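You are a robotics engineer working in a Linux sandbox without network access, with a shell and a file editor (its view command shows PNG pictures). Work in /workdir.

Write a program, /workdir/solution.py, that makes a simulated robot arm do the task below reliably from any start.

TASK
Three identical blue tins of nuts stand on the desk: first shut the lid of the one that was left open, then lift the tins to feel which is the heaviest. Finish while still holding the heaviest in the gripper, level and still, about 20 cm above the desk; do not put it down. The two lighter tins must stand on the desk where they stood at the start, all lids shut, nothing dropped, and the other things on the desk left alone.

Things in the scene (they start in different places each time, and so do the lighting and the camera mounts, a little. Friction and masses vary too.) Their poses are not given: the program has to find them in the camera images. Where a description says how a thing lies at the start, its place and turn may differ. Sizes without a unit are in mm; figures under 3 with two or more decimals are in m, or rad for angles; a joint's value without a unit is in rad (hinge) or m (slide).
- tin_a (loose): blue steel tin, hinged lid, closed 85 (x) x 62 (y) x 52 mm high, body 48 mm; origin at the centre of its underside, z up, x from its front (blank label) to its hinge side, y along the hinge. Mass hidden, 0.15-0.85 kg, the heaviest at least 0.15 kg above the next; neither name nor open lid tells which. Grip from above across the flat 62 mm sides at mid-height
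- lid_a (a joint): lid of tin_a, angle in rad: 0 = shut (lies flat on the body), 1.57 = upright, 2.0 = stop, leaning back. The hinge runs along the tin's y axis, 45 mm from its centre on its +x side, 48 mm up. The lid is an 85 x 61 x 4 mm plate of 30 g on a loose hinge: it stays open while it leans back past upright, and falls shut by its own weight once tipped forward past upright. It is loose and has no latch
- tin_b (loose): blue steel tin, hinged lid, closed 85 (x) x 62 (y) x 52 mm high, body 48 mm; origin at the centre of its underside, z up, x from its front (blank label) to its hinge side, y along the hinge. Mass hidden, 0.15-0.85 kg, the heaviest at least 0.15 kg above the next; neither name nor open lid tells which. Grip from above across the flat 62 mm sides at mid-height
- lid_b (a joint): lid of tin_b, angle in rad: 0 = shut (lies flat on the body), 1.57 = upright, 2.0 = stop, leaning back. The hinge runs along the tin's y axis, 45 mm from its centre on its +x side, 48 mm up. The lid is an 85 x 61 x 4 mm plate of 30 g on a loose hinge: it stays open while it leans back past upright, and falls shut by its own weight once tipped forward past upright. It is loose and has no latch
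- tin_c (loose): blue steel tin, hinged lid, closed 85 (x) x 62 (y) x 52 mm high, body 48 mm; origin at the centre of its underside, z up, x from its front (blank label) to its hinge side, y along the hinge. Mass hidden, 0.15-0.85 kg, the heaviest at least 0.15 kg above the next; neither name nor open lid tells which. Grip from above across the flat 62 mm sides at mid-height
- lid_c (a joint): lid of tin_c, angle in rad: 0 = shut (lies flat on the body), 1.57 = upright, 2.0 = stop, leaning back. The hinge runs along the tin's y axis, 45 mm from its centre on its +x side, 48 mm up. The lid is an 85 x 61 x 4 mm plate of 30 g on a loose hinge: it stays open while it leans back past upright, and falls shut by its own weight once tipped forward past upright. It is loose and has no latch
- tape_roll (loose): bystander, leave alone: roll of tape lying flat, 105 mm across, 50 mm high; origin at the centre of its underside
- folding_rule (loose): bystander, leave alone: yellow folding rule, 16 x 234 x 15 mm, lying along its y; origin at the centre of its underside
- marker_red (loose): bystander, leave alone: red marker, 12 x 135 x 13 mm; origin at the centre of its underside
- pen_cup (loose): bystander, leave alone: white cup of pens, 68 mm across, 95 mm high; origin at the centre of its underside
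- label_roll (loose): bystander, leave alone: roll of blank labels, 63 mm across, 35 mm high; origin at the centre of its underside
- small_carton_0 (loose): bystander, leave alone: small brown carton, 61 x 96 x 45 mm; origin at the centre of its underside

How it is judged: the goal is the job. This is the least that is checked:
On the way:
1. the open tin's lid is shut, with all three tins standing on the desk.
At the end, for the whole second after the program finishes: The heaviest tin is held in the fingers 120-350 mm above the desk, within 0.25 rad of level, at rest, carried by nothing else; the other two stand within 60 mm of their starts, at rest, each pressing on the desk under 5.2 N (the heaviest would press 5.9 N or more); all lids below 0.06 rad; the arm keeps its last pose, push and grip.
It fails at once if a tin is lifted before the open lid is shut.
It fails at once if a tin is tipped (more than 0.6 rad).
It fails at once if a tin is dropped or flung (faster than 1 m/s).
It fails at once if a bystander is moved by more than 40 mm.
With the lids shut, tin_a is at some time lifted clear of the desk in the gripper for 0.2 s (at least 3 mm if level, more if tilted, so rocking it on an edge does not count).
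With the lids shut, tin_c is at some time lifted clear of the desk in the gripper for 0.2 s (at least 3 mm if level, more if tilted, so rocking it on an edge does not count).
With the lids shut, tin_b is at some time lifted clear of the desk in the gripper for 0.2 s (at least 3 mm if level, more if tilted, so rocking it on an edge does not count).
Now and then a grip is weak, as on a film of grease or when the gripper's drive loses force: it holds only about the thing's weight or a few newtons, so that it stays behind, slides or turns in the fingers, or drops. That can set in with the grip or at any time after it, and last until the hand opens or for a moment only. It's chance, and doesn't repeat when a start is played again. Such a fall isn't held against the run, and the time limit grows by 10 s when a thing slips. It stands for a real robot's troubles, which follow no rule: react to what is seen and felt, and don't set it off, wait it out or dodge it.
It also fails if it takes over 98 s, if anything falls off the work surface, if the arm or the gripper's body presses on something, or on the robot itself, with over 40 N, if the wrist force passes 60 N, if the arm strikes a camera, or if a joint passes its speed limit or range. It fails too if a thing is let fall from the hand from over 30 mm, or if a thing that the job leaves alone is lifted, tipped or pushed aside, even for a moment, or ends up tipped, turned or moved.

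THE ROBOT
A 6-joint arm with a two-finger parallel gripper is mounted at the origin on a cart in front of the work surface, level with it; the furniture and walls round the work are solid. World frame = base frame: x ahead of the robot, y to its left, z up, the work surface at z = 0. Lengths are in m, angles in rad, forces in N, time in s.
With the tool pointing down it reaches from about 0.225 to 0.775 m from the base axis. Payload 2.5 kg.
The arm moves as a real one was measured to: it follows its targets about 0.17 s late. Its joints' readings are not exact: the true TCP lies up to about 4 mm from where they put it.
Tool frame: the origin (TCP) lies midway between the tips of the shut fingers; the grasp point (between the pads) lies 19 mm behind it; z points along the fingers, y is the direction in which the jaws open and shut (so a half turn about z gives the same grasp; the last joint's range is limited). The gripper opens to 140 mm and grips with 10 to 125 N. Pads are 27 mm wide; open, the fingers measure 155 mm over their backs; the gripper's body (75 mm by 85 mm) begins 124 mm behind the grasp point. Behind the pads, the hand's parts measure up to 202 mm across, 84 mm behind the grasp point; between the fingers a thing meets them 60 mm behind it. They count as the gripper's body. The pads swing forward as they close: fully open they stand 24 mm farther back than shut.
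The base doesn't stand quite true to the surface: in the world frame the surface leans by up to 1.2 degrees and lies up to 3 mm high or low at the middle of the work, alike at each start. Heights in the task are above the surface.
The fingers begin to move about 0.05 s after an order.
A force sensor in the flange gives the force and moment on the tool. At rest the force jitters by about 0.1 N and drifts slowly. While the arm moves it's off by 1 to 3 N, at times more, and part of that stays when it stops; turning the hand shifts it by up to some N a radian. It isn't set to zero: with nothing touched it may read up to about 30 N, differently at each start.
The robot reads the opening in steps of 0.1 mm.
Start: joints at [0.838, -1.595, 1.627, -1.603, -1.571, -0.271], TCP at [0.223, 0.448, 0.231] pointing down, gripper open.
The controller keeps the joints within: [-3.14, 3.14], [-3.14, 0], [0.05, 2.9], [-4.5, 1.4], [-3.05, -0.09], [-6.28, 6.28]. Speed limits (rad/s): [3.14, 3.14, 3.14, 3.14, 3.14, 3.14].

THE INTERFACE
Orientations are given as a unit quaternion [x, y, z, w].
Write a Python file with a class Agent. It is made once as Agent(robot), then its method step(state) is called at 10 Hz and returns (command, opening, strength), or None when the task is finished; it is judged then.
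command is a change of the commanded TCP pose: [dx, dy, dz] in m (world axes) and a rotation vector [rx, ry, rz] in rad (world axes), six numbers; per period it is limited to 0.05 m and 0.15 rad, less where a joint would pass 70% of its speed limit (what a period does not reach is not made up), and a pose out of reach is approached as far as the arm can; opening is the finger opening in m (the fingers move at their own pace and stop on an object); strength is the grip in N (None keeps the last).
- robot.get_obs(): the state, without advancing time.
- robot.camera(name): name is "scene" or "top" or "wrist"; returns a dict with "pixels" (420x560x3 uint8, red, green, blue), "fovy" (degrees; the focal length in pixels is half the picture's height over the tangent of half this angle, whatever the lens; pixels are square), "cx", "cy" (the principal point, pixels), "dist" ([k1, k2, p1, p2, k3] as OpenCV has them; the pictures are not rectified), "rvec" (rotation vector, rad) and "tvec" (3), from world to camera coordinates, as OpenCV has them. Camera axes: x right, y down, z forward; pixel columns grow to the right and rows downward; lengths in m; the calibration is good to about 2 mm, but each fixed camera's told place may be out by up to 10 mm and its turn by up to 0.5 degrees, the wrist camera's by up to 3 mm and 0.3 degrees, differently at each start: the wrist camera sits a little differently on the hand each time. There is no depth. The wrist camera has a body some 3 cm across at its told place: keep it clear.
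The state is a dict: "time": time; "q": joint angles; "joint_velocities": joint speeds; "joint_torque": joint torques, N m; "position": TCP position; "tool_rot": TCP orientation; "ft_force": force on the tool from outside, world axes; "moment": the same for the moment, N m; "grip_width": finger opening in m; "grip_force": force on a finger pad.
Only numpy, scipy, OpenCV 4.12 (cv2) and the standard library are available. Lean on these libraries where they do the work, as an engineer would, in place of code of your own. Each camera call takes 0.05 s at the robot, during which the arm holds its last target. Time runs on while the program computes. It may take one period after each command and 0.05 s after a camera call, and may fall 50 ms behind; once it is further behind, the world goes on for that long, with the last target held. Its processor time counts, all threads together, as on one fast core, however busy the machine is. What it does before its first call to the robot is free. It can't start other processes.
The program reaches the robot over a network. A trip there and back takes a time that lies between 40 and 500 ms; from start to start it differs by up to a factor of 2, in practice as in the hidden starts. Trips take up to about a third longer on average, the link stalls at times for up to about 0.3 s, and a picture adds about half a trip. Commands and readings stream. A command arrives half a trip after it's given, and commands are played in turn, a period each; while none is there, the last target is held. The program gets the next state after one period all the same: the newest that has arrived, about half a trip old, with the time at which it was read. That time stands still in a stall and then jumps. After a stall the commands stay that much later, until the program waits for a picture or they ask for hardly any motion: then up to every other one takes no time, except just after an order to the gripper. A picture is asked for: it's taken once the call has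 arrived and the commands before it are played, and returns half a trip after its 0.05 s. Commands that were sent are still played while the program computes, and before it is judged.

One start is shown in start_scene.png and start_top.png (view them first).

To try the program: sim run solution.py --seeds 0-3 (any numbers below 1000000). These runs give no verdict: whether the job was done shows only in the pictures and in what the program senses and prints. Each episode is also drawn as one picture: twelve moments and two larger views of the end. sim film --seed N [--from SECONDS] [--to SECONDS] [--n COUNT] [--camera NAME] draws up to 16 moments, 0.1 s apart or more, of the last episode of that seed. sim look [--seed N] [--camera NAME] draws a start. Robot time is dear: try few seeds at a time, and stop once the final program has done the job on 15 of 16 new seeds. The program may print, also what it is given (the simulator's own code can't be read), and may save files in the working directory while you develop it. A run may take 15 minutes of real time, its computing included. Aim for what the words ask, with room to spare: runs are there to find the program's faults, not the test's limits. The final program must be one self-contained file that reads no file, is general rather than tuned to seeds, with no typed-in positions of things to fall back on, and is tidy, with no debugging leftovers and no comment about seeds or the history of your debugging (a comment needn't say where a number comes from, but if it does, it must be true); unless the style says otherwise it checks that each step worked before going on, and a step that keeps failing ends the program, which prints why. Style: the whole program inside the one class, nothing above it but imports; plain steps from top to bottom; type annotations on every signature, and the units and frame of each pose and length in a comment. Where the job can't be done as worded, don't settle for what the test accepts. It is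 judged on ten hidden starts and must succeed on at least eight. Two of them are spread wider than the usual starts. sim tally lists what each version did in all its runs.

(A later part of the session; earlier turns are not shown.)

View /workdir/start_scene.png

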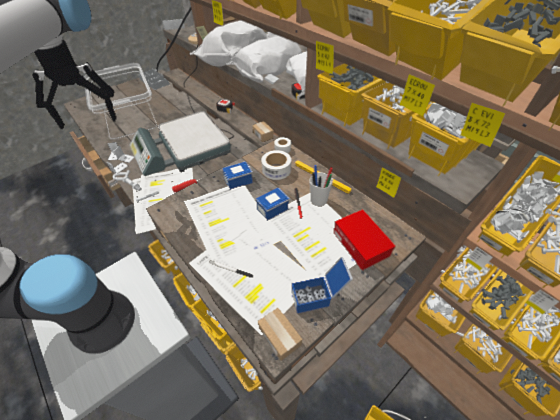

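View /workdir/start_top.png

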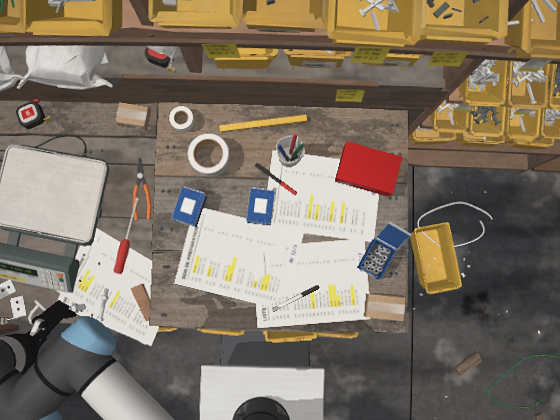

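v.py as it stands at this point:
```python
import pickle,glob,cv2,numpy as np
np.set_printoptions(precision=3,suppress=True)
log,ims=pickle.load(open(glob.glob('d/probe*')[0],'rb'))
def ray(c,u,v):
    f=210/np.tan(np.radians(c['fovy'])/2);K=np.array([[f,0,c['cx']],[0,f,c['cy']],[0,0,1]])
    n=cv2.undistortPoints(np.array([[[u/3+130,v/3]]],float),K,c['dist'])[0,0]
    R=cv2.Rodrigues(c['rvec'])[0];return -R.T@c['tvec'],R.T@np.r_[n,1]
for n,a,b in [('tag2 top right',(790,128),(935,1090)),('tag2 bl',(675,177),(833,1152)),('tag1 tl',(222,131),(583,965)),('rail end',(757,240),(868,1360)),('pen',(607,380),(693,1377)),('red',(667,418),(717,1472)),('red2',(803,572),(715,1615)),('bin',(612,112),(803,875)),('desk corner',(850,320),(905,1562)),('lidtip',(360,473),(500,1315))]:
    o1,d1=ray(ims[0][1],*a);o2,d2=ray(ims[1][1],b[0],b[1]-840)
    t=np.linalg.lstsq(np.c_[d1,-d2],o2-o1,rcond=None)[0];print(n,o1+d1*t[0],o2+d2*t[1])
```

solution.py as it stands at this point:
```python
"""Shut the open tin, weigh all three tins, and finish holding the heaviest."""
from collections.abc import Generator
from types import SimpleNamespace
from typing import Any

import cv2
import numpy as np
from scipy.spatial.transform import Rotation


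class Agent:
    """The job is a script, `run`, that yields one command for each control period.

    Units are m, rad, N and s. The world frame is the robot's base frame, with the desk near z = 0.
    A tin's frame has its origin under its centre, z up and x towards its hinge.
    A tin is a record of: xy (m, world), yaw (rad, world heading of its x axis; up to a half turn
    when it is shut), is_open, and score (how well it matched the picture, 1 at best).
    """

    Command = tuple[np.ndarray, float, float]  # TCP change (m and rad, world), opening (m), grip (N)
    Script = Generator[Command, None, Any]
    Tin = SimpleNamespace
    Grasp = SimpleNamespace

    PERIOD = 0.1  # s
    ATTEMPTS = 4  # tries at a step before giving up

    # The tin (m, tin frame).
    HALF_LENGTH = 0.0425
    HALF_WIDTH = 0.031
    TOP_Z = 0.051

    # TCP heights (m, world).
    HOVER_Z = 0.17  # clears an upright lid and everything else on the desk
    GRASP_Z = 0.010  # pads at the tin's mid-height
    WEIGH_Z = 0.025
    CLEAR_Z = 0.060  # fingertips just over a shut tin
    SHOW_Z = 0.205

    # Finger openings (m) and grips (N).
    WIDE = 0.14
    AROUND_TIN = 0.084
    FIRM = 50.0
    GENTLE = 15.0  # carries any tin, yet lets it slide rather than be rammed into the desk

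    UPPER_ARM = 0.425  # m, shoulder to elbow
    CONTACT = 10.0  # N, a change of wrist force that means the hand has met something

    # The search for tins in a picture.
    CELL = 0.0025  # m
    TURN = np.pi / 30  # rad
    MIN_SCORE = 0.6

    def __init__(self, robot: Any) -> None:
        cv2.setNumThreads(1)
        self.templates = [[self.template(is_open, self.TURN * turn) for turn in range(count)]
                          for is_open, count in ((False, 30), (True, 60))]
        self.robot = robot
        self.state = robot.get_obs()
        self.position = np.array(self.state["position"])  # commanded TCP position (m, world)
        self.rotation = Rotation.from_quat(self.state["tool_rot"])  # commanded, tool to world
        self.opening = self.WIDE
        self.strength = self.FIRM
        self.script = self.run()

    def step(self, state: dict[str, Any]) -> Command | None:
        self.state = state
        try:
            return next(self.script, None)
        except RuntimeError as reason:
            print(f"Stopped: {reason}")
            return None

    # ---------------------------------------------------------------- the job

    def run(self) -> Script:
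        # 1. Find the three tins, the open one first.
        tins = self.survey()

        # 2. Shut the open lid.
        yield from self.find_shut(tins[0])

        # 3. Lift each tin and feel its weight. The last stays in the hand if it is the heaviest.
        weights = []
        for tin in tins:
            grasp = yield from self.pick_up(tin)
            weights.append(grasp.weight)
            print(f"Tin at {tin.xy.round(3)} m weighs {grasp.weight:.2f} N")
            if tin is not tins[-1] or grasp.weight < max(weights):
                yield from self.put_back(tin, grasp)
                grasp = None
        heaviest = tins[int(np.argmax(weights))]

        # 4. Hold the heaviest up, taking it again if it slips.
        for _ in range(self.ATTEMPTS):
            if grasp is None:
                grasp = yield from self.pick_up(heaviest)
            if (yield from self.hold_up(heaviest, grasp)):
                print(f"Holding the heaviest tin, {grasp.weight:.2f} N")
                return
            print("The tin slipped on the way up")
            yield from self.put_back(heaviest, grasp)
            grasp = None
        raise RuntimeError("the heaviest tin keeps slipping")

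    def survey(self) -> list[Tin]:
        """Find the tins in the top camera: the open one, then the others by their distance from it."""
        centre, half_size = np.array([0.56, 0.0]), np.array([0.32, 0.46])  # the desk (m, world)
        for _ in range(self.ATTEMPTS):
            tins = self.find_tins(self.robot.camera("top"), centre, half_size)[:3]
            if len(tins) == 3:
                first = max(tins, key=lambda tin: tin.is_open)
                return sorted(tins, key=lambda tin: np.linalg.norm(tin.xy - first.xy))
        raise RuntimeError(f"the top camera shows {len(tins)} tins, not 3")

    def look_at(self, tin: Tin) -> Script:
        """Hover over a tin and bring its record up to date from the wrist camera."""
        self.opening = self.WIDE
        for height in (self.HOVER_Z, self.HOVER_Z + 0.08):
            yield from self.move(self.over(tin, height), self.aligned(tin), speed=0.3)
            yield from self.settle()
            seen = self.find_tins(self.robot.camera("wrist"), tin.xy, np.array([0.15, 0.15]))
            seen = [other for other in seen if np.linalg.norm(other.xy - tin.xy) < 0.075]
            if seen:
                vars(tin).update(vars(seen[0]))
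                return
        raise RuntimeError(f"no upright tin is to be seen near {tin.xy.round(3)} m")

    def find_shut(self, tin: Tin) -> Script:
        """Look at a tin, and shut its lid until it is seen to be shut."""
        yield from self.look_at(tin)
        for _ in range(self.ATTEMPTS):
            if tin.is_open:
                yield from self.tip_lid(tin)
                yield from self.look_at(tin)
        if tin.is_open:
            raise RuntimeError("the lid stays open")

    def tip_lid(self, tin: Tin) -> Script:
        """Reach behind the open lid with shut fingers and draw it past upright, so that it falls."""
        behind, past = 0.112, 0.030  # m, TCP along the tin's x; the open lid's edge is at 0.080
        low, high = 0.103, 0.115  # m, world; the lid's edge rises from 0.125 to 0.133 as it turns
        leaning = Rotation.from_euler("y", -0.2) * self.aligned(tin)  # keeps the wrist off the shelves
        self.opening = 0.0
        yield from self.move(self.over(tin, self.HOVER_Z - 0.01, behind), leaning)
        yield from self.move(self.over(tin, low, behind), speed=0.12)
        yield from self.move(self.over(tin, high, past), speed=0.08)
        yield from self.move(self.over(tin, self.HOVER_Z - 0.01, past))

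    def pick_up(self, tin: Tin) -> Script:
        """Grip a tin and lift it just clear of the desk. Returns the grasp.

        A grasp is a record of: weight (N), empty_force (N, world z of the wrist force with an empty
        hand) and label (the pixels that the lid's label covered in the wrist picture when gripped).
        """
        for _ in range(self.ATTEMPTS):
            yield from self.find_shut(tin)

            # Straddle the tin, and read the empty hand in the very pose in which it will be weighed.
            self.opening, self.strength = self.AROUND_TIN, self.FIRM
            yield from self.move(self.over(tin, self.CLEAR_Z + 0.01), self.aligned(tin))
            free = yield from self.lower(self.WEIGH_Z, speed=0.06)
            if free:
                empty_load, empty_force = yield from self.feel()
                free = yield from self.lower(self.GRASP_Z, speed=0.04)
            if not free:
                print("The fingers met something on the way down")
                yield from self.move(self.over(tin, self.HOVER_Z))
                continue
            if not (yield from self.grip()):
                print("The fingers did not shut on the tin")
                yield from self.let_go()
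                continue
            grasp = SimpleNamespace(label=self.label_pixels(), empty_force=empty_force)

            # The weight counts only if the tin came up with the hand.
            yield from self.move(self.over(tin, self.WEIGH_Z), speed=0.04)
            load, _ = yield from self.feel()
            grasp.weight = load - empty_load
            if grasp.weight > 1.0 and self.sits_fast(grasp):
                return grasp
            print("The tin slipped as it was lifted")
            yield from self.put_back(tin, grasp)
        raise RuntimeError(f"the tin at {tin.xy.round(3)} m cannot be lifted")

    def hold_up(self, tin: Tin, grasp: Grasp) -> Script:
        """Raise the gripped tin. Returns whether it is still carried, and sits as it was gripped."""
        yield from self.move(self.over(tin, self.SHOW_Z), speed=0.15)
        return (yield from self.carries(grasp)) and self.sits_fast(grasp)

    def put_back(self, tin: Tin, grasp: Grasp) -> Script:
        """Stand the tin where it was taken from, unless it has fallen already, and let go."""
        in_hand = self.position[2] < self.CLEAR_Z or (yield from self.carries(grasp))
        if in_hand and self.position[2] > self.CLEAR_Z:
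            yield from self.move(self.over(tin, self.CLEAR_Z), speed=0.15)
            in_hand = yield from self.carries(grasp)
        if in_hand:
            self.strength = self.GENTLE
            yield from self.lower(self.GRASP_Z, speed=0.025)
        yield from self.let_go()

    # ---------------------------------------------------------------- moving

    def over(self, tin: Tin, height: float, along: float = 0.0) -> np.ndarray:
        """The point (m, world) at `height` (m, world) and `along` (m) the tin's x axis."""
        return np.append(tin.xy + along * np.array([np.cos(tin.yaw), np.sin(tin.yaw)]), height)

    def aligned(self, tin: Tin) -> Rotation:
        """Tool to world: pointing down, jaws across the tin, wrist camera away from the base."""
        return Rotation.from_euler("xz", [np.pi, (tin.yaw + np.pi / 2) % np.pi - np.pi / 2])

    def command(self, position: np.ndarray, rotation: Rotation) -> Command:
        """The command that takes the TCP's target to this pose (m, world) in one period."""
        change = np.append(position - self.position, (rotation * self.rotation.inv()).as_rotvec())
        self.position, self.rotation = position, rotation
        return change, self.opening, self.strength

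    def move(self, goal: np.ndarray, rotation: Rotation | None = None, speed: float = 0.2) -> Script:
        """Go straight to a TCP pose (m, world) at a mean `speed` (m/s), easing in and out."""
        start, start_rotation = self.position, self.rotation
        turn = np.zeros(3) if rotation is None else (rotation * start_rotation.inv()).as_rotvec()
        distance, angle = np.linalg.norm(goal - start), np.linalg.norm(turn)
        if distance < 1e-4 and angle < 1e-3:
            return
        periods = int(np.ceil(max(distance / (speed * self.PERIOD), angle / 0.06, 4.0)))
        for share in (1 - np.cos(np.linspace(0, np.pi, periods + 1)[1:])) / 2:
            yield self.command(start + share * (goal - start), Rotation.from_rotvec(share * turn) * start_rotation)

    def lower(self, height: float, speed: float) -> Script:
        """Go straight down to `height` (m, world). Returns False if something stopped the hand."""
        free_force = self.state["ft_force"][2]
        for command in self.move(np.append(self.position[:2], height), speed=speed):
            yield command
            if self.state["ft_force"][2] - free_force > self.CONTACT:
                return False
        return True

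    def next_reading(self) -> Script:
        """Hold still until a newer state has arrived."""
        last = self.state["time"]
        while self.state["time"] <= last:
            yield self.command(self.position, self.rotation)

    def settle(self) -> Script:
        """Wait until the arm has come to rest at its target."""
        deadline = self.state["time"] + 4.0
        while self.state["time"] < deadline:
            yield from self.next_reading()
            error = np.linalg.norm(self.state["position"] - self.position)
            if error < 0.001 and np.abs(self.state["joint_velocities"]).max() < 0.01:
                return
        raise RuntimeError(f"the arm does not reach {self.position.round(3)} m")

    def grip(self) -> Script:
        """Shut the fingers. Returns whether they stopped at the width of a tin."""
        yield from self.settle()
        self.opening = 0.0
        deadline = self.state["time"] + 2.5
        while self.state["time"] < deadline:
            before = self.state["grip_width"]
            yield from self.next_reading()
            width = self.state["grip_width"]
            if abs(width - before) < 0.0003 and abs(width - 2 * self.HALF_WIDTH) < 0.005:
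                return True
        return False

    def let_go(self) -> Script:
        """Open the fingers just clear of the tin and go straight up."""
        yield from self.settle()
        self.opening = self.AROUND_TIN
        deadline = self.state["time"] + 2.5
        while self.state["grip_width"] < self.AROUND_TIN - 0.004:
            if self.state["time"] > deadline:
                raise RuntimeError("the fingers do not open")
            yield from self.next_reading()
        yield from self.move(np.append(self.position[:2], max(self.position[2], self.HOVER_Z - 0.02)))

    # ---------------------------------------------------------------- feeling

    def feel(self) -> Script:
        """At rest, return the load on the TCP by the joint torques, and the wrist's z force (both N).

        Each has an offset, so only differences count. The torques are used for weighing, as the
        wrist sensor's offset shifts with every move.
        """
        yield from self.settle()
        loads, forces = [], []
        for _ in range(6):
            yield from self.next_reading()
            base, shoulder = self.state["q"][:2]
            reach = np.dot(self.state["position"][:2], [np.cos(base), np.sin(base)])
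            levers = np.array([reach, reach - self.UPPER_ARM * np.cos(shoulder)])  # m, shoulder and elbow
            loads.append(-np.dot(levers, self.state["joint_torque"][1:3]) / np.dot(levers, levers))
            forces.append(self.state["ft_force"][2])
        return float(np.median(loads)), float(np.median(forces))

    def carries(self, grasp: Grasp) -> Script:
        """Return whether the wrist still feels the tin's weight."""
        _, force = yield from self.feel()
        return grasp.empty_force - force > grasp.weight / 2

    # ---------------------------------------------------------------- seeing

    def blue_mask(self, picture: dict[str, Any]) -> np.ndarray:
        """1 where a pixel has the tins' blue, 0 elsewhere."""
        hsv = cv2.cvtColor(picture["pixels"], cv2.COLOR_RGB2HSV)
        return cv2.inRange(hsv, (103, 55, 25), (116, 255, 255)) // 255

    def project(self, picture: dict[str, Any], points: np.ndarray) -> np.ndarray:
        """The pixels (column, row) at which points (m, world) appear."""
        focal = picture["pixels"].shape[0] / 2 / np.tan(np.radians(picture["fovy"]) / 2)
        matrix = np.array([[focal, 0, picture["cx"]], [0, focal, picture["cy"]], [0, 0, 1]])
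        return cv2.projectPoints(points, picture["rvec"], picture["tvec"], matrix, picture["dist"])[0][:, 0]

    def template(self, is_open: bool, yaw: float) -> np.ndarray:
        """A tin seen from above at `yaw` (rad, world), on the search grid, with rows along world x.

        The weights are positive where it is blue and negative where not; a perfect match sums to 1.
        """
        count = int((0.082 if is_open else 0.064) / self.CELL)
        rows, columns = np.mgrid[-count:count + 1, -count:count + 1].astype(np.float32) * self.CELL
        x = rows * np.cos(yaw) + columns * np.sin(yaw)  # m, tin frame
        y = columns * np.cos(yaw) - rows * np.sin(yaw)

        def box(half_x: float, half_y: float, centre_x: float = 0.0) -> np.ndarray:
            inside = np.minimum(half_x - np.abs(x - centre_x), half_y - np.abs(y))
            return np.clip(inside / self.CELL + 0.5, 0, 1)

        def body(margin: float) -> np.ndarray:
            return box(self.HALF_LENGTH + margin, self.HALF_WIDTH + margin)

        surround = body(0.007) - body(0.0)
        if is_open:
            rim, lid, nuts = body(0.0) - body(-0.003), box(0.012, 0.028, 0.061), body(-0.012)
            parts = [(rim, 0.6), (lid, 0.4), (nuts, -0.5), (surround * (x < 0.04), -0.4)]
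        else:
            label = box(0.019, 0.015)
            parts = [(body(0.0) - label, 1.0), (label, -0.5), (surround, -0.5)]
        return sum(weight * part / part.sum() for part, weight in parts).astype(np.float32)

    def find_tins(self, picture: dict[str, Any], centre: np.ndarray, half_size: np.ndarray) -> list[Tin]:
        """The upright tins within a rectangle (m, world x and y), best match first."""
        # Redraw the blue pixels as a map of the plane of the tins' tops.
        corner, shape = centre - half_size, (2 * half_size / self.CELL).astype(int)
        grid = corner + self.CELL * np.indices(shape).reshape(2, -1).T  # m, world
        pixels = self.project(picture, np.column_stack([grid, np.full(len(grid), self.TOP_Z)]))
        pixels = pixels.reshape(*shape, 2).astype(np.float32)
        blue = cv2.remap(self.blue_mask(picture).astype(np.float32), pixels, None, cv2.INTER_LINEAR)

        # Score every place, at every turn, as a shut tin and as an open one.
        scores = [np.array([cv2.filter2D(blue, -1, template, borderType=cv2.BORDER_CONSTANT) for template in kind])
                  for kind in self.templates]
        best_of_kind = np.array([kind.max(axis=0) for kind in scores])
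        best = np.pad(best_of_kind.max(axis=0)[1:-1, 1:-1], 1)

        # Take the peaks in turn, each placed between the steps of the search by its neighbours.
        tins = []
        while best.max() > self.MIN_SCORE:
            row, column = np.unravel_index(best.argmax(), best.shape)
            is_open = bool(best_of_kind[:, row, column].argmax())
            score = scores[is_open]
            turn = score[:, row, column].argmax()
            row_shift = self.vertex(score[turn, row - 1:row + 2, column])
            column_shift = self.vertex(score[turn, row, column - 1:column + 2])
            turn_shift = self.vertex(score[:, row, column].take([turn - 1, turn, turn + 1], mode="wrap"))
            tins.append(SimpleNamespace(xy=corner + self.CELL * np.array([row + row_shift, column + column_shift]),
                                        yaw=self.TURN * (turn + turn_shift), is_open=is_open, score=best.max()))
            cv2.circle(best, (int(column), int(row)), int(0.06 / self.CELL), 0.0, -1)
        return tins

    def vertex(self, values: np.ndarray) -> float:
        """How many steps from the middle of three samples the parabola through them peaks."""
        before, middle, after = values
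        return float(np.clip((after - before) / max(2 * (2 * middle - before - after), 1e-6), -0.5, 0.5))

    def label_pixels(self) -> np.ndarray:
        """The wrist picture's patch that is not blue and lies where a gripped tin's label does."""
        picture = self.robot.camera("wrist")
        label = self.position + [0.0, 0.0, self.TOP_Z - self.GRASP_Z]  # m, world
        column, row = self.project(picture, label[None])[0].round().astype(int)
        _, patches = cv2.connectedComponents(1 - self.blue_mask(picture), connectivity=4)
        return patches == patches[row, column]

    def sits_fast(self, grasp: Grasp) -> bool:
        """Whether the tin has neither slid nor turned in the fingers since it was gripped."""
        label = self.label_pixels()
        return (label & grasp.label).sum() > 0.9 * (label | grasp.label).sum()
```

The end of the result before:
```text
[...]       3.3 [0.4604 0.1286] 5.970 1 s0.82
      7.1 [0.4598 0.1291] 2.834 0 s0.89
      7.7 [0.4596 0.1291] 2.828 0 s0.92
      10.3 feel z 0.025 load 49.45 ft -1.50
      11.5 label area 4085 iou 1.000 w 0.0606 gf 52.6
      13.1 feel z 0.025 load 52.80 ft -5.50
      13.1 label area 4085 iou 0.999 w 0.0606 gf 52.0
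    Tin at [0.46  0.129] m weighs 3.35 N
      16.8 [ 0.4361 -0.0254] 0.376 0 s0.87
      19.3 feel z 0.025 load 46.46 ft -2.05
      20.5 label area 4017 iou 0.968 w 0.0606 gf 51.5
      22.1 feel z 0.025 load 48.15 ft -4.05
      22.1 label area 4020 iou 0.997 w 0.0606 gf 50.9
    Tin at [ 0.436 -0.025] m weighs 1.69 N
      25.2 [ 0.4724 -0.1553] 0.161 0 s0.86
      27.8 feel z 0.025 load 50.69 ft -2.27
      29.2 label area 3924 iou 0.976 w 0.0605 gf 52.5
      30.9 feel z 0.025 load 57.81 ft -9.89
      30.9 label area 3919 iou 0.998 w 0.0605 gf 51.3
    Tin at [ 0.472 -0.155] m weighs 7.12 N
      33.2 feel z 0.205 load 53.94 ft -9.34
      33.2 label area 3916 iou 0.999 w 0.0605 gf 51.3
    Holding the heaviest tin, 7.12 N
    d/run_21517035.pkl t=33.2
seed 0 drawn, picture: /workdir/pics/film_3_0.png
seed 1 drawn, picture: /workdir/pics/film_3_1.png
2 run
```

```bash
cd /workdir; sim film --seed 0 --from 22.6 --to 25.8 --n 12 --camera wrist; sim film --seed 1 --from 3.5 --to 7.5 --n 12 --camera scene; cat > v.py <<'E'
import pickle,sys,numpy as np
np.set_printoptions(precision=4,suppress=True,linewidth=200)
log,ims=pickle.load(open(sys.argv[1],'rb'))
for s,p,o,g in log:
  if float(sys.argv[2])<s['time']<float(sys.argv[3]): print('%.2f cmd %.4f z %.4f'%(s['time'],p[2],s['position'][2]),np.round(s['ft_force'],1),np.round(s['joint_torque'][1:3],2),'w %.4f gf %.1f'%(s['grip_width'],s['grip_force']),o,g)
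E
python3 v.py d/run_21517035.pkl 10 15.5
```

View /workdir/pics/film_3_1.png

```text
picture: /workdir/pics/part_0_0.png
picture: /workdir/pics/part_1_1.png
10.09 cmd 0.0250 z 0.0250 [-3.7 -4.8 -1.5] [-23.26 -20.34] w 0.0840 gf 0.0 0.084 50.0
10.18 cmd 0.0250 z 0.0250 [-3.8 -4.8 -1.5] [-23.2  -20.35] w 0.0840 gf 0.0 0.084 50.0
10.29 cmd 0.0250 z 0.0250 [-3.6 -4.9 -1.6] [-23.26 -20.39] w 0.0840 gf 0.0 0.084 50.0
10.39 cmd 0.0228 z 0.0250 [-4.  -5.  -1.8] [-23.21 -20.29] w 0.0840 gf 0.0 0.084 50.0
10.49 cmd 0.0175 z 0.0247 [-3.8 -4.9 -1.4] [-22.54 -19.72] w 0.0840 gf 0.0 0.084 50.0
10.59 cmd 0.0122 z 0.0229 [-3.5 -5.  -1.8] [-21.84 -19.22] w 0.0840 gf 0.0 0.084 50.0
10.69 cmd 0.0100 z 0.0190 [-3.9 -5.6 -2.1] [-22.8  -19.78] w 0.0840 gf 0.0 0.084 50.0
10.79 cmd 0.0100 z 0.0146 [-3.6 -5.  -1.7] [-24.47 -20.57] w 0.0840 gf 0.0 0.084 50.0
10.90 cmd 0.0100 z 0.0115 [-3.1 -4.9 -1.8] [-24.91 -20.76] w 0.0840 gf 0.0 0.084 50.0
10.99 cmd 0.0100 z 0.0105 [-3.1 -5.1 -2.4] [-24.26 -20.14] w 0.0840 gf 0.0 0.084 50.0
11.09 cmd 0.0100 z 0.0101 [-3.5 -5.1 -2.3] [-23.93 -19.94] w 0.0840 gf 0.0 0.084 50.0
11.19 cmd 0.0100 z 0.0100 [-3.4 -4.7 -2.2] [-23.85 -19.86] w 0.0840 gf 0.0 0.0 50.0
11.28 cmd 0.0100 z 0.0100 [-3.2 -5.2 -2.3] [-23.81 -19.85] w 0.0721 gf 0.0 0.0 50.0
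11.39 cmd 0.0100 z 0.0103 [-2.9 -5.   2.3] [-21.65 -17.91] w 0.0606 gf 52.6 0.0 50.0
11.49 cmd 0.0100 z 0.0103 [-3.2 -5.   2.1] [-21.77 -17.94] w 0.0606 gf 52.6 0.0 50.0
11.77 cmd 0.0122 z 0.0103 [-3.  -5.1  2.3] [-21.87 -17.97] w 0.0606 gf 52.6 0.0 50.0
11.88 cmd 0.0175 z 0.0105 [-3.7 -5.2 -5.9] [-26.34 -22.22] w 0.0606 gf 52.0 0.0 50.0
11.97 cmd 0.0228 z 0.0122 [-3.1 -5.8 -6.1] [-26.84 -22.47] w 0.0606 gf 52.0 0.0 50.0
12.07 cmd 0.0250 z 0.0165 [-3.4 -5.1 -6.6] [-25.57 -21.81] w 0.0606 gf 52.0 0.0 50.0
12.17 cmd 0.0250 z 0.0205 [-3.7 -4.9 -6.5] [-24.04 -20.98] w 0.0606 gf 52.0 0.0 50.0
12.28 cmd 0.0250 z 0.0234 [-4.  -5.  -5.8] [-23.73 -21.  ] w 0.0606 gf 52.0 0.0 50.0
12.37 cmd 0.0250 z 0.0243 [-4.2 -5.2 -6. ] [-24.42 -21.53] w 0.0606 gf 52.0 0.0 50.0
12.47 cmd 0.0250 z 0.0246 [-4.1 -5.2 -5.5] [-24.7  -21.83] w 0.0606 gf 52.0 0.0 50.0
12.57 cmd 0.0250 z 0.0247 [-4.  -5.2 -5.5] [-24.75 -21.77] w 0.0606 gf 52.0 0.0 50.0
12.67 cmd 0.0250 z 0.0247 [-4.2 -5.  -5.5] [-24.79 -21.85] w 0.0606 gf 52.0 0.0 50.0
12.77 cmd 0.0250 z 0.0247 [-4.3 -5.2 -5.3] [-24.74 -21.75] w 0.0606 gf 52.0 0.0 50.0
12.88 cmd 0.0250 z 0.0247 [-4.1 -4.7 -5.5] [-24.88 -21.83] w 0.0606 gf 52.0 0.0 50.0
12.97 cmd 0.0250 z 0.0247 [-4.1 -5.  -5.6] [-24.8  -21.82] w 0.0606 gf 52.0 0.0 50.0
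13.07 cmd 0.0250 z 0.0247 [-4.3 -4.6 -5.3] [-24.77 -21.81] w 0.0606 gf 52.0 0.0 50.0
13.35 cmd 0.0240 z 0.0247 [-4.  -4.8 -5.3] [-24.76 -21.76] w 0.0606 gf 52.0 0.0 15.0
13.46 cmd 0.0213 z 0.0245 [-3.8 -4.8 -5.1] [-24.3  -21.44] w 0.0606 gf 52.0 0.0 15.0
13.56 cmd 0.0175 z 0.0233 [-3.9 -5.  -5. ] [-24.05 -21.15] w 0.0606 gf 52.0 0.0 15.0
13.65 cmd 0.0138 z 0.0212 [-3.4 -5.  -5.6] [-24.28 -21.27] w 0.0606 gf 52.0 0.0 15.0
13.75 cmd 0.0110 z 0.0179 [-3.5 -4.8 -5.3] [-24.87 -21.38] w 0.0606 gf 52.0 0.0 15.0
13.85 cmd 0.0100 z 0.0145 [-3.7 -4.4 -6.3] [-25.51 -21.7 ] w 0.0606 gf 52.0 0.0 15.0
13.94 cmd 0.0100 z 0.0121 [-4.  -4.9 -6.3] [-26.06 -21.88] w 0.0606 gf 52.0 0.0 15.0
14.05 cmd 0.0100 z 0.0105 [-4.9 -4.8 -2.8] [-25.85 -21.61] w 0.0606 gf 52.1 0.0 15.0
14.15 cmd 0.0100 z 0.0104 [-5.3 -5.2  2.9] [-21.65 -18.67] w 0.0606 gf 52.5 0.0 15.0
14.26 cmd 0.0100 z 0.0103 [-5.8 -5.6  4.2] [-21.18 -18.29] w 0.0606 gf 52.6 0.084 15.0
14.36 cmd 0.0100 z 0.0101 [-4.5 -5.  -1.8] [-23.98 -19.88] w 0.0810 gf 0.0 0.084 15.0
14.46 cmd 0.0169 z 0.0100 [-4.2 -4.9 -2.6] [-24.53 -20.27] w 0.0840 gf 0.0 0.084 15.0
14.55 cmd 0.0364 z 0.0114 [-4.2 -4.7 -3.1] [-25.91 -21.39] w 0.0840 gf 0.0 0.084 15.0
14.65 cmd 0.0644 z 0.0180 [-3.9 -5.6 -3.7] [-28.81 -24.12] w 0.0840 gf 0.0 0.084 15.0
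14.75 cmd 0.0956 z 0.0337 [-3.4 -5.5 -4.9] [-27.39 -24.93] w 0.0840 gf 0.0 0.084 15.0
14.86 cmd 0.1236 z 0.0599 [-3.8 -5.4 -2.6] [-23.67 -24.19] w 0.0840 gf 0.0 0.084 15.0
14.95 cmd 0.1431 z 0.0858 [-4.2 -6.1 -3.5] [-20.45 -22.71] w 0.0840 gf 0.0 0.084 15.0
15.06 cmd 0.1500 z 0.1148 [-3.3 -4.5 -2. ] [-17.7  -19.79] w 0.0840 gf 0.0 0.084 15.0
15.15 cmd 0.1503 z 0.1330 [-4.3 -5.9 -2.1] [-16.42 -18.06] w 0.0840 gf 0.0 0.14 15.0
15.24 cmd 0.1513 z 0.1435 [-3.5 -4.5 -2.4] [-17.62 -18.42] w 0.0959 gf 0.0 0.14 15.0
15.35 cmd 0.1529 z 0.1485 [-3.1 -5.  -1.9] [-20.13 -21.21] w 0.1230 gf 0.0 0.14 15.0
15.46 cmd 0.1550 z 0.1507 [-3.6 -5.  -2.3] [-20.55 -22.35] w 0.1399 gf 0.0 0.14 15.0
```

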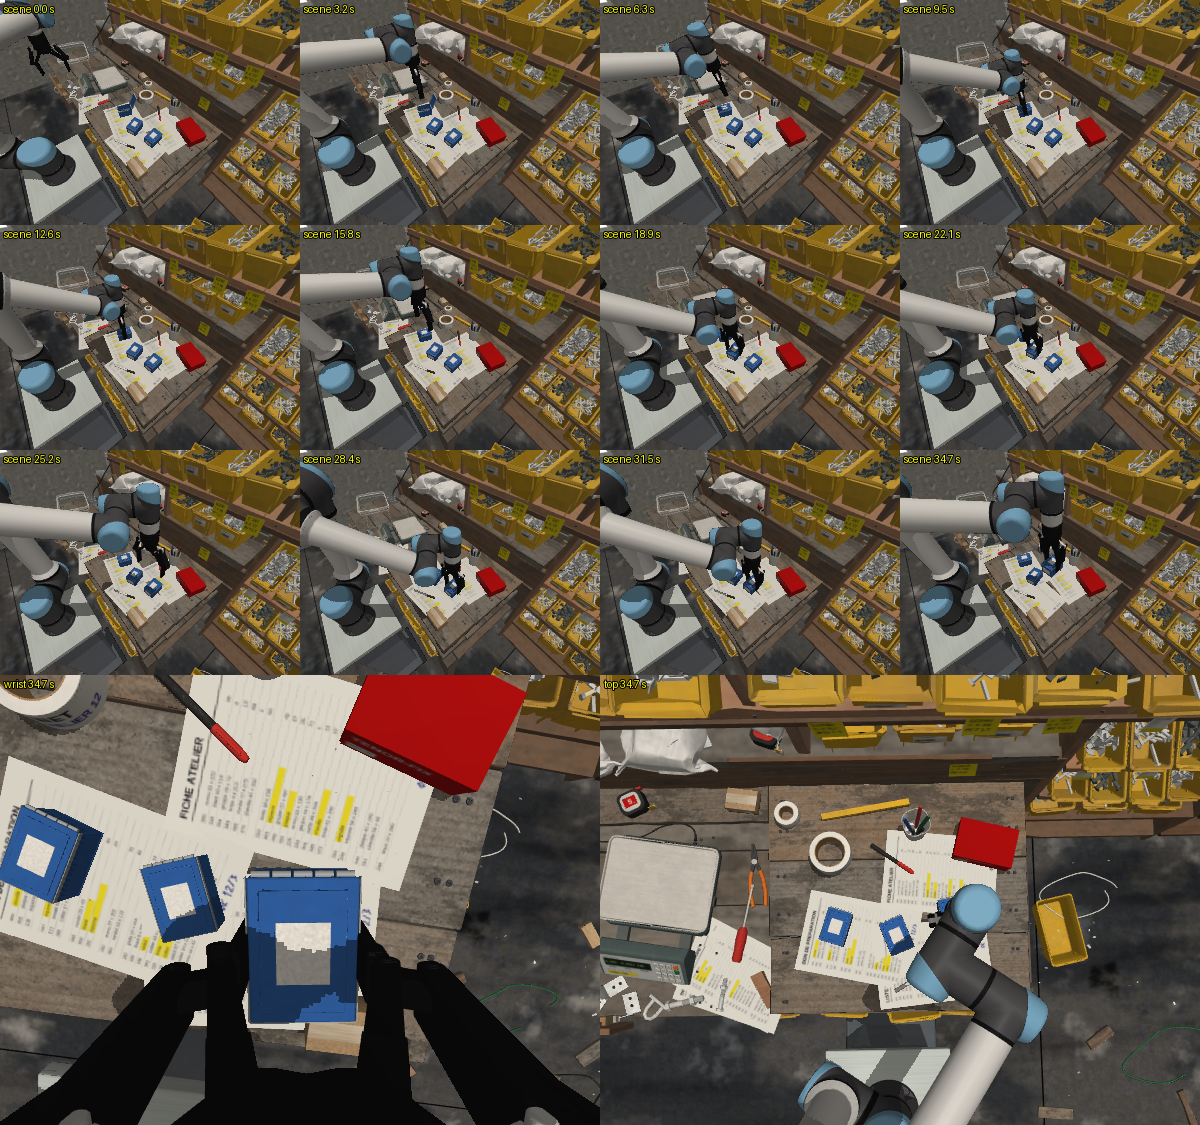

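```bash
cd /workdir; cat > h.py <<'E'
import pickle,sys,numpy as np,cv2
from scipy.spatial.transform import Rotation as R
from solution import Agent
np.set_printoptions(precision=4,suppress=True,linewidth=200)
A=Agent.__new__(Agent)
def lab(c,st):
    u,v=A.project(c,np.r_[st['position'][:2],0.051][None])[0].round().astype(int)
    _,p=cv2.connectedComponents(1-A.blue_mask(c),connectivity=4); m=p==p[v,u]
    if m.sum()>6000: return None
    f=210/np.tan(np.radians(c['fovy'])/2);K=np.array([[f,0,c['cx']],[0,f,c['cy']],[0,0,1]])
    n=cv2.undistortPoints(np.argwhere(m)[:,::-1].astype(float).mean(0)[None,None],K,c['dist'])[0,0]
    Rc=cv2.Rodrigues(c['rvec'])[0];o=-Rc.T@c['tvec'];d=Rc.T@np.r_[n,1]
    return o,d,m.sum()/f**2/abs(d[2])**3
for fn in sys.argv[1:]:
  log,ims=pickle.load(open(fn,'rb'))
  for (n0,c0,s0),(n1,c1,s1) in zip(ims,ims[1:]):
    if n0=='wrist' and s0['position'][2]>.15 and s1['position'][2]<.015:
        a,b=lab(c0,s0),lab(c1,s1)
        if a is None or b is None: continue
        k=np.sqrt(b[2]/a[2]); z=(k*b[0][2]-a[0][2])/(k-1)
        p=b[0]+b[1]*(z-b[0][2])/b[1][2]; Rt=R.from_quat(s1['tool_rot']).as_matrix()
        print(s1['position'],'top z %.4f'%z,'label side %.4f'%(np.sqrt(b[2])*(b[0][2]-z)),'label in tool',Rt.T@(p-s1['position']))
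E
python3 h.py d/run_*.pkl
```

```text
[0.46   0.1291 0.0103] top z 0.0541 label side 0.0341 label in tool [ 0.0006 -0.0019 -0.0438]
[ 0.4366 -0.0256  0.0104] top z 0.0473 label side 0.0351 label in tool [-0.0025 -0.0019 -0.0369]
[ 0.473  -0.1559  0.0107] top z 0.0499 label side 0.0342 label in tool [-0.0013 -0.002  -0.0392]
```

```bash
cd /workdir; python3 - <<'E'
s=open('solution.py').read()
def rep(a,b):
    global s
    assert a in s,a
    s=s.replace(a,b)
def between(a,b,new):
    global s
    i=s.index(a); j=s.index(b,i); s=s[:i]+new+s[j:]
rep("WEIGH_Z = 0.025","WEIGH_Z = 0.022")
rep("CLEAR_Z = 0.060  # fingertips just over a shut tin","CLEAR_Z = 0.065  # fingertips over a shut tin; a held tin is off the desk however it has slid")
between("    # Finger openings","    UPPER_ARM",'''    # The fingers.
    WIDE = 0.14  # m
    AROUND_TIN = 0.080  # m
    STRENGTH = 50.0  # N

''')
rep("        self.strength = self.FIRM\n","        self.tins = []\n")
rep("self.opening, self.strength = self.AROUND_TIN, self.FIRM","self.opening = self.AROUND_TIN")
rep("self.opening, self.strength","self.opening, self.STRENGTH")
rep("self.CLEAR_Z + 0.01","self.CLEAR_Z")
between("        # 1. Find","        # 4. Hold",'''        # 1. Find the three tins, the open one first.
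        self.tins = self.survey()

        # 2. Shut the open lid.
        yield from self.find_shut(self.tins[0])

        # 3. Lift each tin and feel its weight. The last stays in the hand if it is the heaviest.
        weights = []
        for tin in self.tins:
            grasp = yield from self.pick_up(tin)
            weights.append(grasp.weight)
            print(f"The tin at {tin.xy.round(3)} m weighs {grasp.weight:.2f} N")
            if tin is not self.tins[-1] or grasp.weight < max(weights):
                place = tin.xy
                yield from self.put_back(tin)
                yield from self.find_shut(tin)
                if np.linalg.norm(tin.xy - place) > 0.04:
                    raise RuntimeError("a tin does not stand where it was put back")
                grasp = None
        heaviest = self.tins[int(np.argmax(weights))]

''')
rep("put_back(heaviest, grasp)","put_back(heaviest)");rep("self.put_back(tin, grasp)","self.put_back(tin)")
between("    def look_at","    def find_shut",'''    def look_at(self, tin: Tin) -> Script:
        """Hover over a tin and bring its record up to date from the wrist camera.

        If it is not under the hand, as after a fall, search from higher up and then look again.
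        """
        self.opening = self.WIDE
        others = [other.xy for other in self.tins if other is not tin]
        height, half_size = self.HOVER_Z, 0.12  # m
        for _ in range(self.ATTEMPTS):
            yield from self.move(self.over(tin, height), self.aligned(tin), speed=0.3)
            yield from self.settle()
            seen = self.find_tins(self.robot.camera("wrist"), tin.xy, np.full(2, half_size))
            seen = [found for found in seen if np.linalg.norm(others - found.xy, axis=1).min() > 0.05]
            if not seen:
                height, half_size = self.HOVER_Z + 0.1, 0.25
                continue
            under_hand = height == self.HOVER_Z and np.linalg.norm(seen[0].xy - tin.xy) < 0.03
            vars(tin).update(vars(seen[0]))
            if under_hand:
                return
            height, half_size = self.HOVER_Z, 0.12
        raise RuntimeError(f"no upright tin is to be seen near {tin.xy.round(3)} m")

''')
between("    def put_back","    # ---------------------------------------------------------------- moving",'''    def put_back(self, tin: Tin) -> Script:
        """Stand the tin where it was taken from, unless it has left the fingers, and let go."""
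        if self.state["grip_width"] > self.HALF_WIDTH:
            yield from self.move(self.over(tin, min(self.position[2], self.CLEAR_Z)), speed=0.15)
            yield from self.touch_down()
        yield from self.let_go()

''')
rep('''    def next_reading''','''    def touch_down(self) -> Script:
        """Lower a held tin until it meets the desk, which is early if it has slid in the fingers.

        The target only ever leads the measured height by a little. That bounds the force on the
        desk however late the readings arrive.
        """
        lead = 0.0015  # m
        yield from self.settle()
        free_force = self.state["ft_force"][2]
        deadline = self.state["time"] + 30.0
        while self.position[2] > self.GRASP_Z and self.state["ft_force"][2] - free_force < self.CONTACT:
            if self.state["time"] > deadline:
                raise RuntimeError("the tin does not come down to the desk")
            height = max(self.state["position"][2] - lead, self.GRASP_Z)
            yield self.command(np.append(self.position[:2], height), self.rotation)

    def next_reading''')
rep("if error < 0.001 and","if error < 0.002 and")
rep("> 0.9 * (label","> 0.95 * (label")
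rep("self.HOVER_Z - 0.02)))","self.HOVER_Z)))")
open('solution.py','w').write(s)
E
cat solution.py devtail.py > dev.py; sim run dev.py --seeds 0,2,6,7
```

```text
seed 0: stopped at 0.00 s: the program stopped with an error, or used up its computing time (0.0 s)
  peaks (forces smoothed over 0.04 s; joint_speed as a share of its limit): {'wrist_N': 0.0, 'joint_speed': 0.0}
  printed:
    Traceback (most recent call last):
      File "/workdir/dev.py", line 425, in step
        s.log.append((st,s.position,s.opening,s.strength)); r=super().step(st)
                                              ^^^^^^^^^^
    AttributeError: 'Agent' object has no attribute 'strength'
seed 2: stopped at 0.00 s: the program stopped with an error, or used up its computing time (0.0 s)
  peaks (forces smoothed over 0.04 s; joint_speed as a share of its limit): {'wrist_N': 0.0, 'joint_speed': 0.0}
  printed:
    Traceback (most recent call last):
      File "/workdir/dev.py", line 425, in step
        s.log.append((st,s.position,s.opening,s.strength)); r=super().step(st)
                                              ^^^^^^^^^^
    AttributeError: 'Agent' object has no attribute 'strength'
seed 6: stopped at 0.00 s: the program stopped with an error, or used up its computing time (0.0 s)
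  peaks (forces smoothed over 0.04 s; joint_speed as a share of its limit): {'wrist_N': 0.0, 'joint_speed': 0.0}
  printed:
    Traceback (most recent call last):
      File "/workdir/dev.py", line 425, in step
        s.log.append((st,s.position,s.opening,s.strength)); r=super().step(st)
                                              ^^^^^^^^^^
    AttributeError: 'Agent' object has no attribute 'strength'
seed 7: stopped at 0.00 s: the program stopped with an error, or used up its computing time (0.0 s)
  peaks (forces smoothed over 0.04 s; joint_speed as a share of its limit): {'wrist_N': 0.0, 'joint_speed': 0.0}
  printed:
    Traceback (most recent call last):
      File "/workdir/dev.py", line 425, in step
        s.log.append((st,s.position,s.opening,s.strength)); r=super().step(st)
                                              ^^^^^^^^^^
    AttributeError: 'Agent' object has no attribute 'strength'
4 run
```

```bash
cd /workdir; sed -i 's/s.strength/s.STRENGTH/' devtail.py; cat solution.py devtail.py > dev.py; sim run dev.py --seeds 0,2,6,7
```

```text
seed 0: ran (57.48 s, 0.44 s of it while the program computed)
  peaks (forces smoothed over 0.04 s; joint_speed as a share of its limit): {'wrist_N': 12.36, 'joint_speed': 0.34}
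  printed:
      0.0 [0.4363 0.0127] 0.317 0 s0.86 | [ 0.4948 -0.184 ] 2.792 0 s0.81 | [0.5939 0.0844] 5.631 1 s0.79
      4.0 [0.5872 0.0903] 5.625 1 s0.83
      7.8 [0.5869 0.0904] 2.482 0 s0.89
      8.5 [0.5868 0.0904] 2.480 0 s0.90
      11.1 feel z 0.022 load 56.51 ft -8.99
      12.3 label area 4033 iou 1.000 w 0.0606 gf 53.3
      14.0 feel z 0.022 load 60.69 ft -14.10
      14.0 label area 4041 iou 0.998 w 0.0606 gf 52.6
    The tin at [0.587 0.09 ] m weighs 4.19 N
      20.1 [0.5859 0.0912] 2.489 0 s0.87
      22.5 [0.4266 0.0136] 0.319 0 s0.89
      25.3 feel z 0.022 load 45.85 ft -8.82
      26.6 label area 4046 iou 0.965 w 0.0606 gf 51.1
      28.4 feel z 0.022 load 52.39 ft -16.42
      28.4 label area 4048 iou 0.998 w 0.0606 gf 51.0
    The tin at [0.427 0.014] m weighs 6.54 N
      33.3 [0.4268 0.0138] 0.322 0 s0.91
      35.3 [ 0.4883 -0.181 ] 2.810 0 s0.88
      38.0 feel z 0.022 load 52.35 ft -8.66
      39.3 label area 3961 iou 0.974 w 0.0605 gf 53.0
      41.0 feel z 0.022 load 54.20 ft -11.66
      41.0 label area 3958 iou 0.998 w 0.0605 gf 52.5
    The tin at [ 0.488 -0.181] m weighs 1.86 N
      45.8 [ 0.4884 -0.181 ] 2.811 0 s0.91
      47.6 [0.4269 0.0138] 0.321 0 s0.91
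      50.3 feel z 0.022 load 45.83 ft -9.61
      51.6 label area 4039 iou 0.952 w 0.0606 gf 51.1
      53.3 feel z 0.022 load 52.40 ft -16.75
      53.3 label area 4039 iou 0.999 w 0.0606 gf 51.0
      55.9 feel z 0.205 load 49.14 ft -16.74
      55.9 label area 4034 iou 0.998 w 0.0606 gf 51.0
    Holding the heaviest tin, 6.57 N
    d/run_21542522.pkl t=55.9
seed 2: ran (63.18 s, 0.47 s of it while the program computed)
  peaks (forces smoothed over 0.04 s; joint_speed as a share of its limit): {'wrist_N': 17.53, 'joint_speed': 0.37}
  printed:
      0.0 [ 0.4351 -0.1917] 5.842 1 s0.85 | [0.4326 0.1055] 0.019 0 s0.84 | [0.5531 0.1938] 2.920 0 s0.78
      3.7 [ 0.4272 -0.1923] 5.845 1 s0.77
      7.5 [ 0.4264 -0.1925] 2.707 0 s0.89
      8.3 [ 0.4264 -0.1926] 2.709 0 s0.91
      11.0 feel z 0.022 load 48.85 ft -8.21
      12.3 label area 3889 iou 1.000 w 0.0605 gf 53.3
      14.0 feel z 0.022 load 53.10 ft -12.69
      14.0 label area 3881 iou 0.997 w 0.0605 gf 52.6
    The tin at [ 0.426 -0.193] m weighs 4.26 N
      18.3 [ 0.426  -0.1929] 2.707 0 s0.90
      20.2 [0.4183 0.1051] 0.004 0 s0.90
      22.9 feel z 0.022 load 46.23 ft -7.72
      24.0 label area 4061 iou 0.956 w 0.0607 gf 51.7
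      25.8 feel z 0.022 load 53.74 ft -15.95
      25.8 label area 4054 iou 0.998 w 0.0606 gf 51.1
    The tin at [0.418 0.105] m weighs 7.51 N
      30.4 [0.4189 0.1046] 0.005 0 s0.90
      32.0 [0.5381 0.1932] 2.921 0 s0.90
      34.6 feel z 0.022 load 55.41 ft -8.11
      35.8 label area 4069 iou 0.993 w 0.0606 gf 52.6
      37.4 feel z 0.022 load 57.16 ft -10.46
      37.4 label area 3956 iou 0.943 w 0.0605 gf 53.4
    The tin slipped as it was lifted
      42.1 [0.5385 0.1925] 2.925 0 s0.89
      44.7 feel z 0.022 load 55.40 ft -8.54
      45.9 label area 4005 iou 0.958 w 0.0606 gf 52.5
      47.5 feel z 0.022 load 57.15 ft -10.26
      47.5 label area 4005 iou 0.999 w 0.0606 gf 52.3
    The tin at [0.538 0.192] m weighs 1.75 N
      52.1 [0.5387 0.1915] 2.924 0 s0.89
      53.4 [0.4189 0.1046] 0.011 0 s0.92
      56.1 feel z 0.022 load 46.26 ft -7.67
      57.4 label area 4008 iou 0.940 w 0.0606 gf 52.1
      59.1 feel z 0.022 load 53.77 ft -16.08
      59.1 label area 4011 iou 0.998 w 0.0606 gf 51.3
      61.6 feel z 0.205 load 50.47 ft -16.12
      61.6 label area 4005 iou 0.998 w 0.0606 gf 51.3
    Holding the heaviest tin, 7.51 N
    d/run_21543425.pkl t=61.6
seed 6: ran (62.98 s, 0.41 s of it while the program computed)
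  peaks (forces smoothed over 0.04 s; joint_speed as a share of its limit): {'wrist_N': 23.67, 'joint_speed': 0.31}
  printed:
      0.0 [0.4747 0.071 ] 2.922 0 s0.85 | [ 0.4496 -0.2582] 2.944 0 s0.85 | [0.5999 0.1134] 0.225 1 s0.83
      2.9 [0.5998 0.1207] 0.210 1 s0.86
      6.7 [0.5989 0.1205] 0.215 0 s0.90
      7.6 [0.5988 0.1204] 0.214 0 s0.92
      10.3 feel z 0.022 load 57.37 ft 1.42
      11.6 label area 4083 iou 1.000 w 0.0605 gf 53.1
      13.3 feel z 0.022 load 60.82 ft -2.92
      13.3 label area 4078 iou 0.998 w 0.0605 gf 52.5
    The tin at [0.599 0.12 ] m weighs 3.45 N
      18.1 [0.5989 0.1198] 0.214 0 s0.91
      19.8 [0.471  0.0779] 2.924 0 s0.88
      22.5 feel z 0.022 load 49.50 ft 1.38
      23.8 label area 4128 iou 0.988 w 0.0606 gf 53.0
      25.4 feel z 0.022 load 55.77 ft -5.27
      25.4 label area 4125 iou 0.997 w 0.0606 gf 52.2
    The tin at [0.471 0.078] m weighs 6.27 N
      29.9 [0.4708 0.0776] 2.925 0 s0.91
      31.9 [ 0.4478 -0.2506] 2.936 0 s0.90
      34.5 feel z 0.022 load 51.84 ft 2.40
      35.7 label area 4026 iou 0.976 w 0.0605 gf 52.3
      37.3 feel z 0.022 load 53.71 ft -1.80
      37.3 label area 4017 iou 0.998 w 0.0605 gf 51.9
    The tin at [ 0.448 -0.251] m weighs 1.87 N
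      42.1 [ 0.4476 -0.2511] 2.935 0 s0.91
      44.1 [0.4708 0.0775] 2.921 0 s0.91
      46.8 feel z 0.022 load 49.48 ft 1.25
      47.9 label area 4115 iou 0.976 w 0.0606 gf 52.7
      49.8 feel z 0.022 load 55.71 ft -5.97
      49.8 label area 3806 iou 0.846 w 0.0602 gf 52.9
    The tin slipped as it was lifted
      53.1 [0.4707 0.0773] 2.923 0 s0.91
      55.9 feel z 0.022 load 49.46 ft 0.99
      57.1 label area 4120 iou 0.845 w 0.0606 gf 53.1
      58.8 feel z 0.022 load 55.79 ft -5.33
      58.8 label area 4113 iou 0.997 w 0.0606 gf 52.4
      61.4 feel z 0.205 load 51.97 ft -5.91
      61.4 label area 4107 iou 0.996 w 0.0606 gf 52.4
    Holding the heaviest tin, 6.32 N
    d/run_21544809.pkl t=61.4
seed 7: ran (62.71 s, 0.44 s of it while the program computed)
  peaks (forces smoothed over 0.04 s; joint_speed as a share of its limit): {'wrist_N': 14.21, 'joint_speed': 0.32}
  printed:
      0.0 [0.5045 0.0628] 0.103 0 s0.87 | [ 0.4614 -0.1267] -0.048 0 s0.82 | [0.6121 0.2517] 6.178 1 s0.77
      3.2 [0.6081 0.2573] 6.164 1 s0.84
      7.1 [0.6081 0.2575] 3.020 0 s0.91
      7.8 [0.608  0.2576] 3.021 0 s0.91
      10.4 feel z 0.022 load 59.70 ft 1.48
      11.8 label area 4076 iou 1.000 w 0.0606 gf 53.3
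      13.6 feel z 0.022 load 63.96 ft -3.82
      13.6 label area 4003 iou 0.949 w 0.0604 gf 56.8
    The tin slipped as it was lifted
      17.5 [0.6082 0.258 ] 3.029 0 s0.90
      20.1 feel z 0.022 load 59.67 ft 0.54
      21.3 label area 4106 iou 0.945 w 0.0606 gf 53.7
      23.0 feel z 0.022 load 63.98 ft -3.95
      23.0 label area 4105 iou 0.992 w 0.0606 gf 53.2
    The tin at [0.608 0.258] m weighs 4.31 N
      27.4 [0.6081 0.2585] 3.028 0 s0.90
      29.0 [0.4984 0.067 ] 0.104 0 s0.88
      31.7 feel z 0.022 load 51.25 ft 0.78
      32.9 label area 4064 iou 0.969 w 0.0606 gf 52.1
      34.6 feel z 0.022 load 58.57 ft -6.67
      34.6 label area 4059 iou 0.997 w 0.0606 gf 51.1
    The tin at [0.498 0.067] m weighs 7.31 N
      39.1 [0.4981 0.0676] 0.102 0 s0.90
      40.5 [ 0.4561 -0.1224] 3.084 0 s0.88
      43.2 feel z 0.022 load 49.12 ft 0.92
      44.6 label area 3982 iou 0.981 w 0.0605 gf 52.1
      46.2 feel z 0.022 load 50.92 ft -1.93
      46.2 label area 3985 iou 0.994 w 0.0605 gf 51.6
    The tin at [ 0.456 -0.122] m weighs 1.80 N
      51.3 [ 0.456  -0.1218] -0.051 0 s0.88
      52.8 [0.498  0.0677] 0.102 0 s0.91
      55.5 feel z 0.022 load 51.19 ft 0.04
      56.7 label area 4063 iou 0.976 w 0.0606 gf 52.5
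      58.4 feel z 0.022 load 58.53 ft -6.97
      58.4 label area 4044 iou 0.989 w 0.0605 gf 51.6
      61.1 feel z 0.205 load 54.64 ft -7.21
      61.1 label area 4059 iou 0.992 w 0.0605 gf 51.6
    Holding the heaviest tin, 7.34 N
    d/run_21543700.pkl t=61.1
seed 0 drawn, picture: /workdir/pics/film_11_0.png
seed 2 drawn, picture: /workdir/pics/film_11_2.png
seed 6 drawn, picture: /workdir/pics/film_11_6.png
seed 7 drawn, picture: /workdir/pics/film_11_7.png
4 run
```

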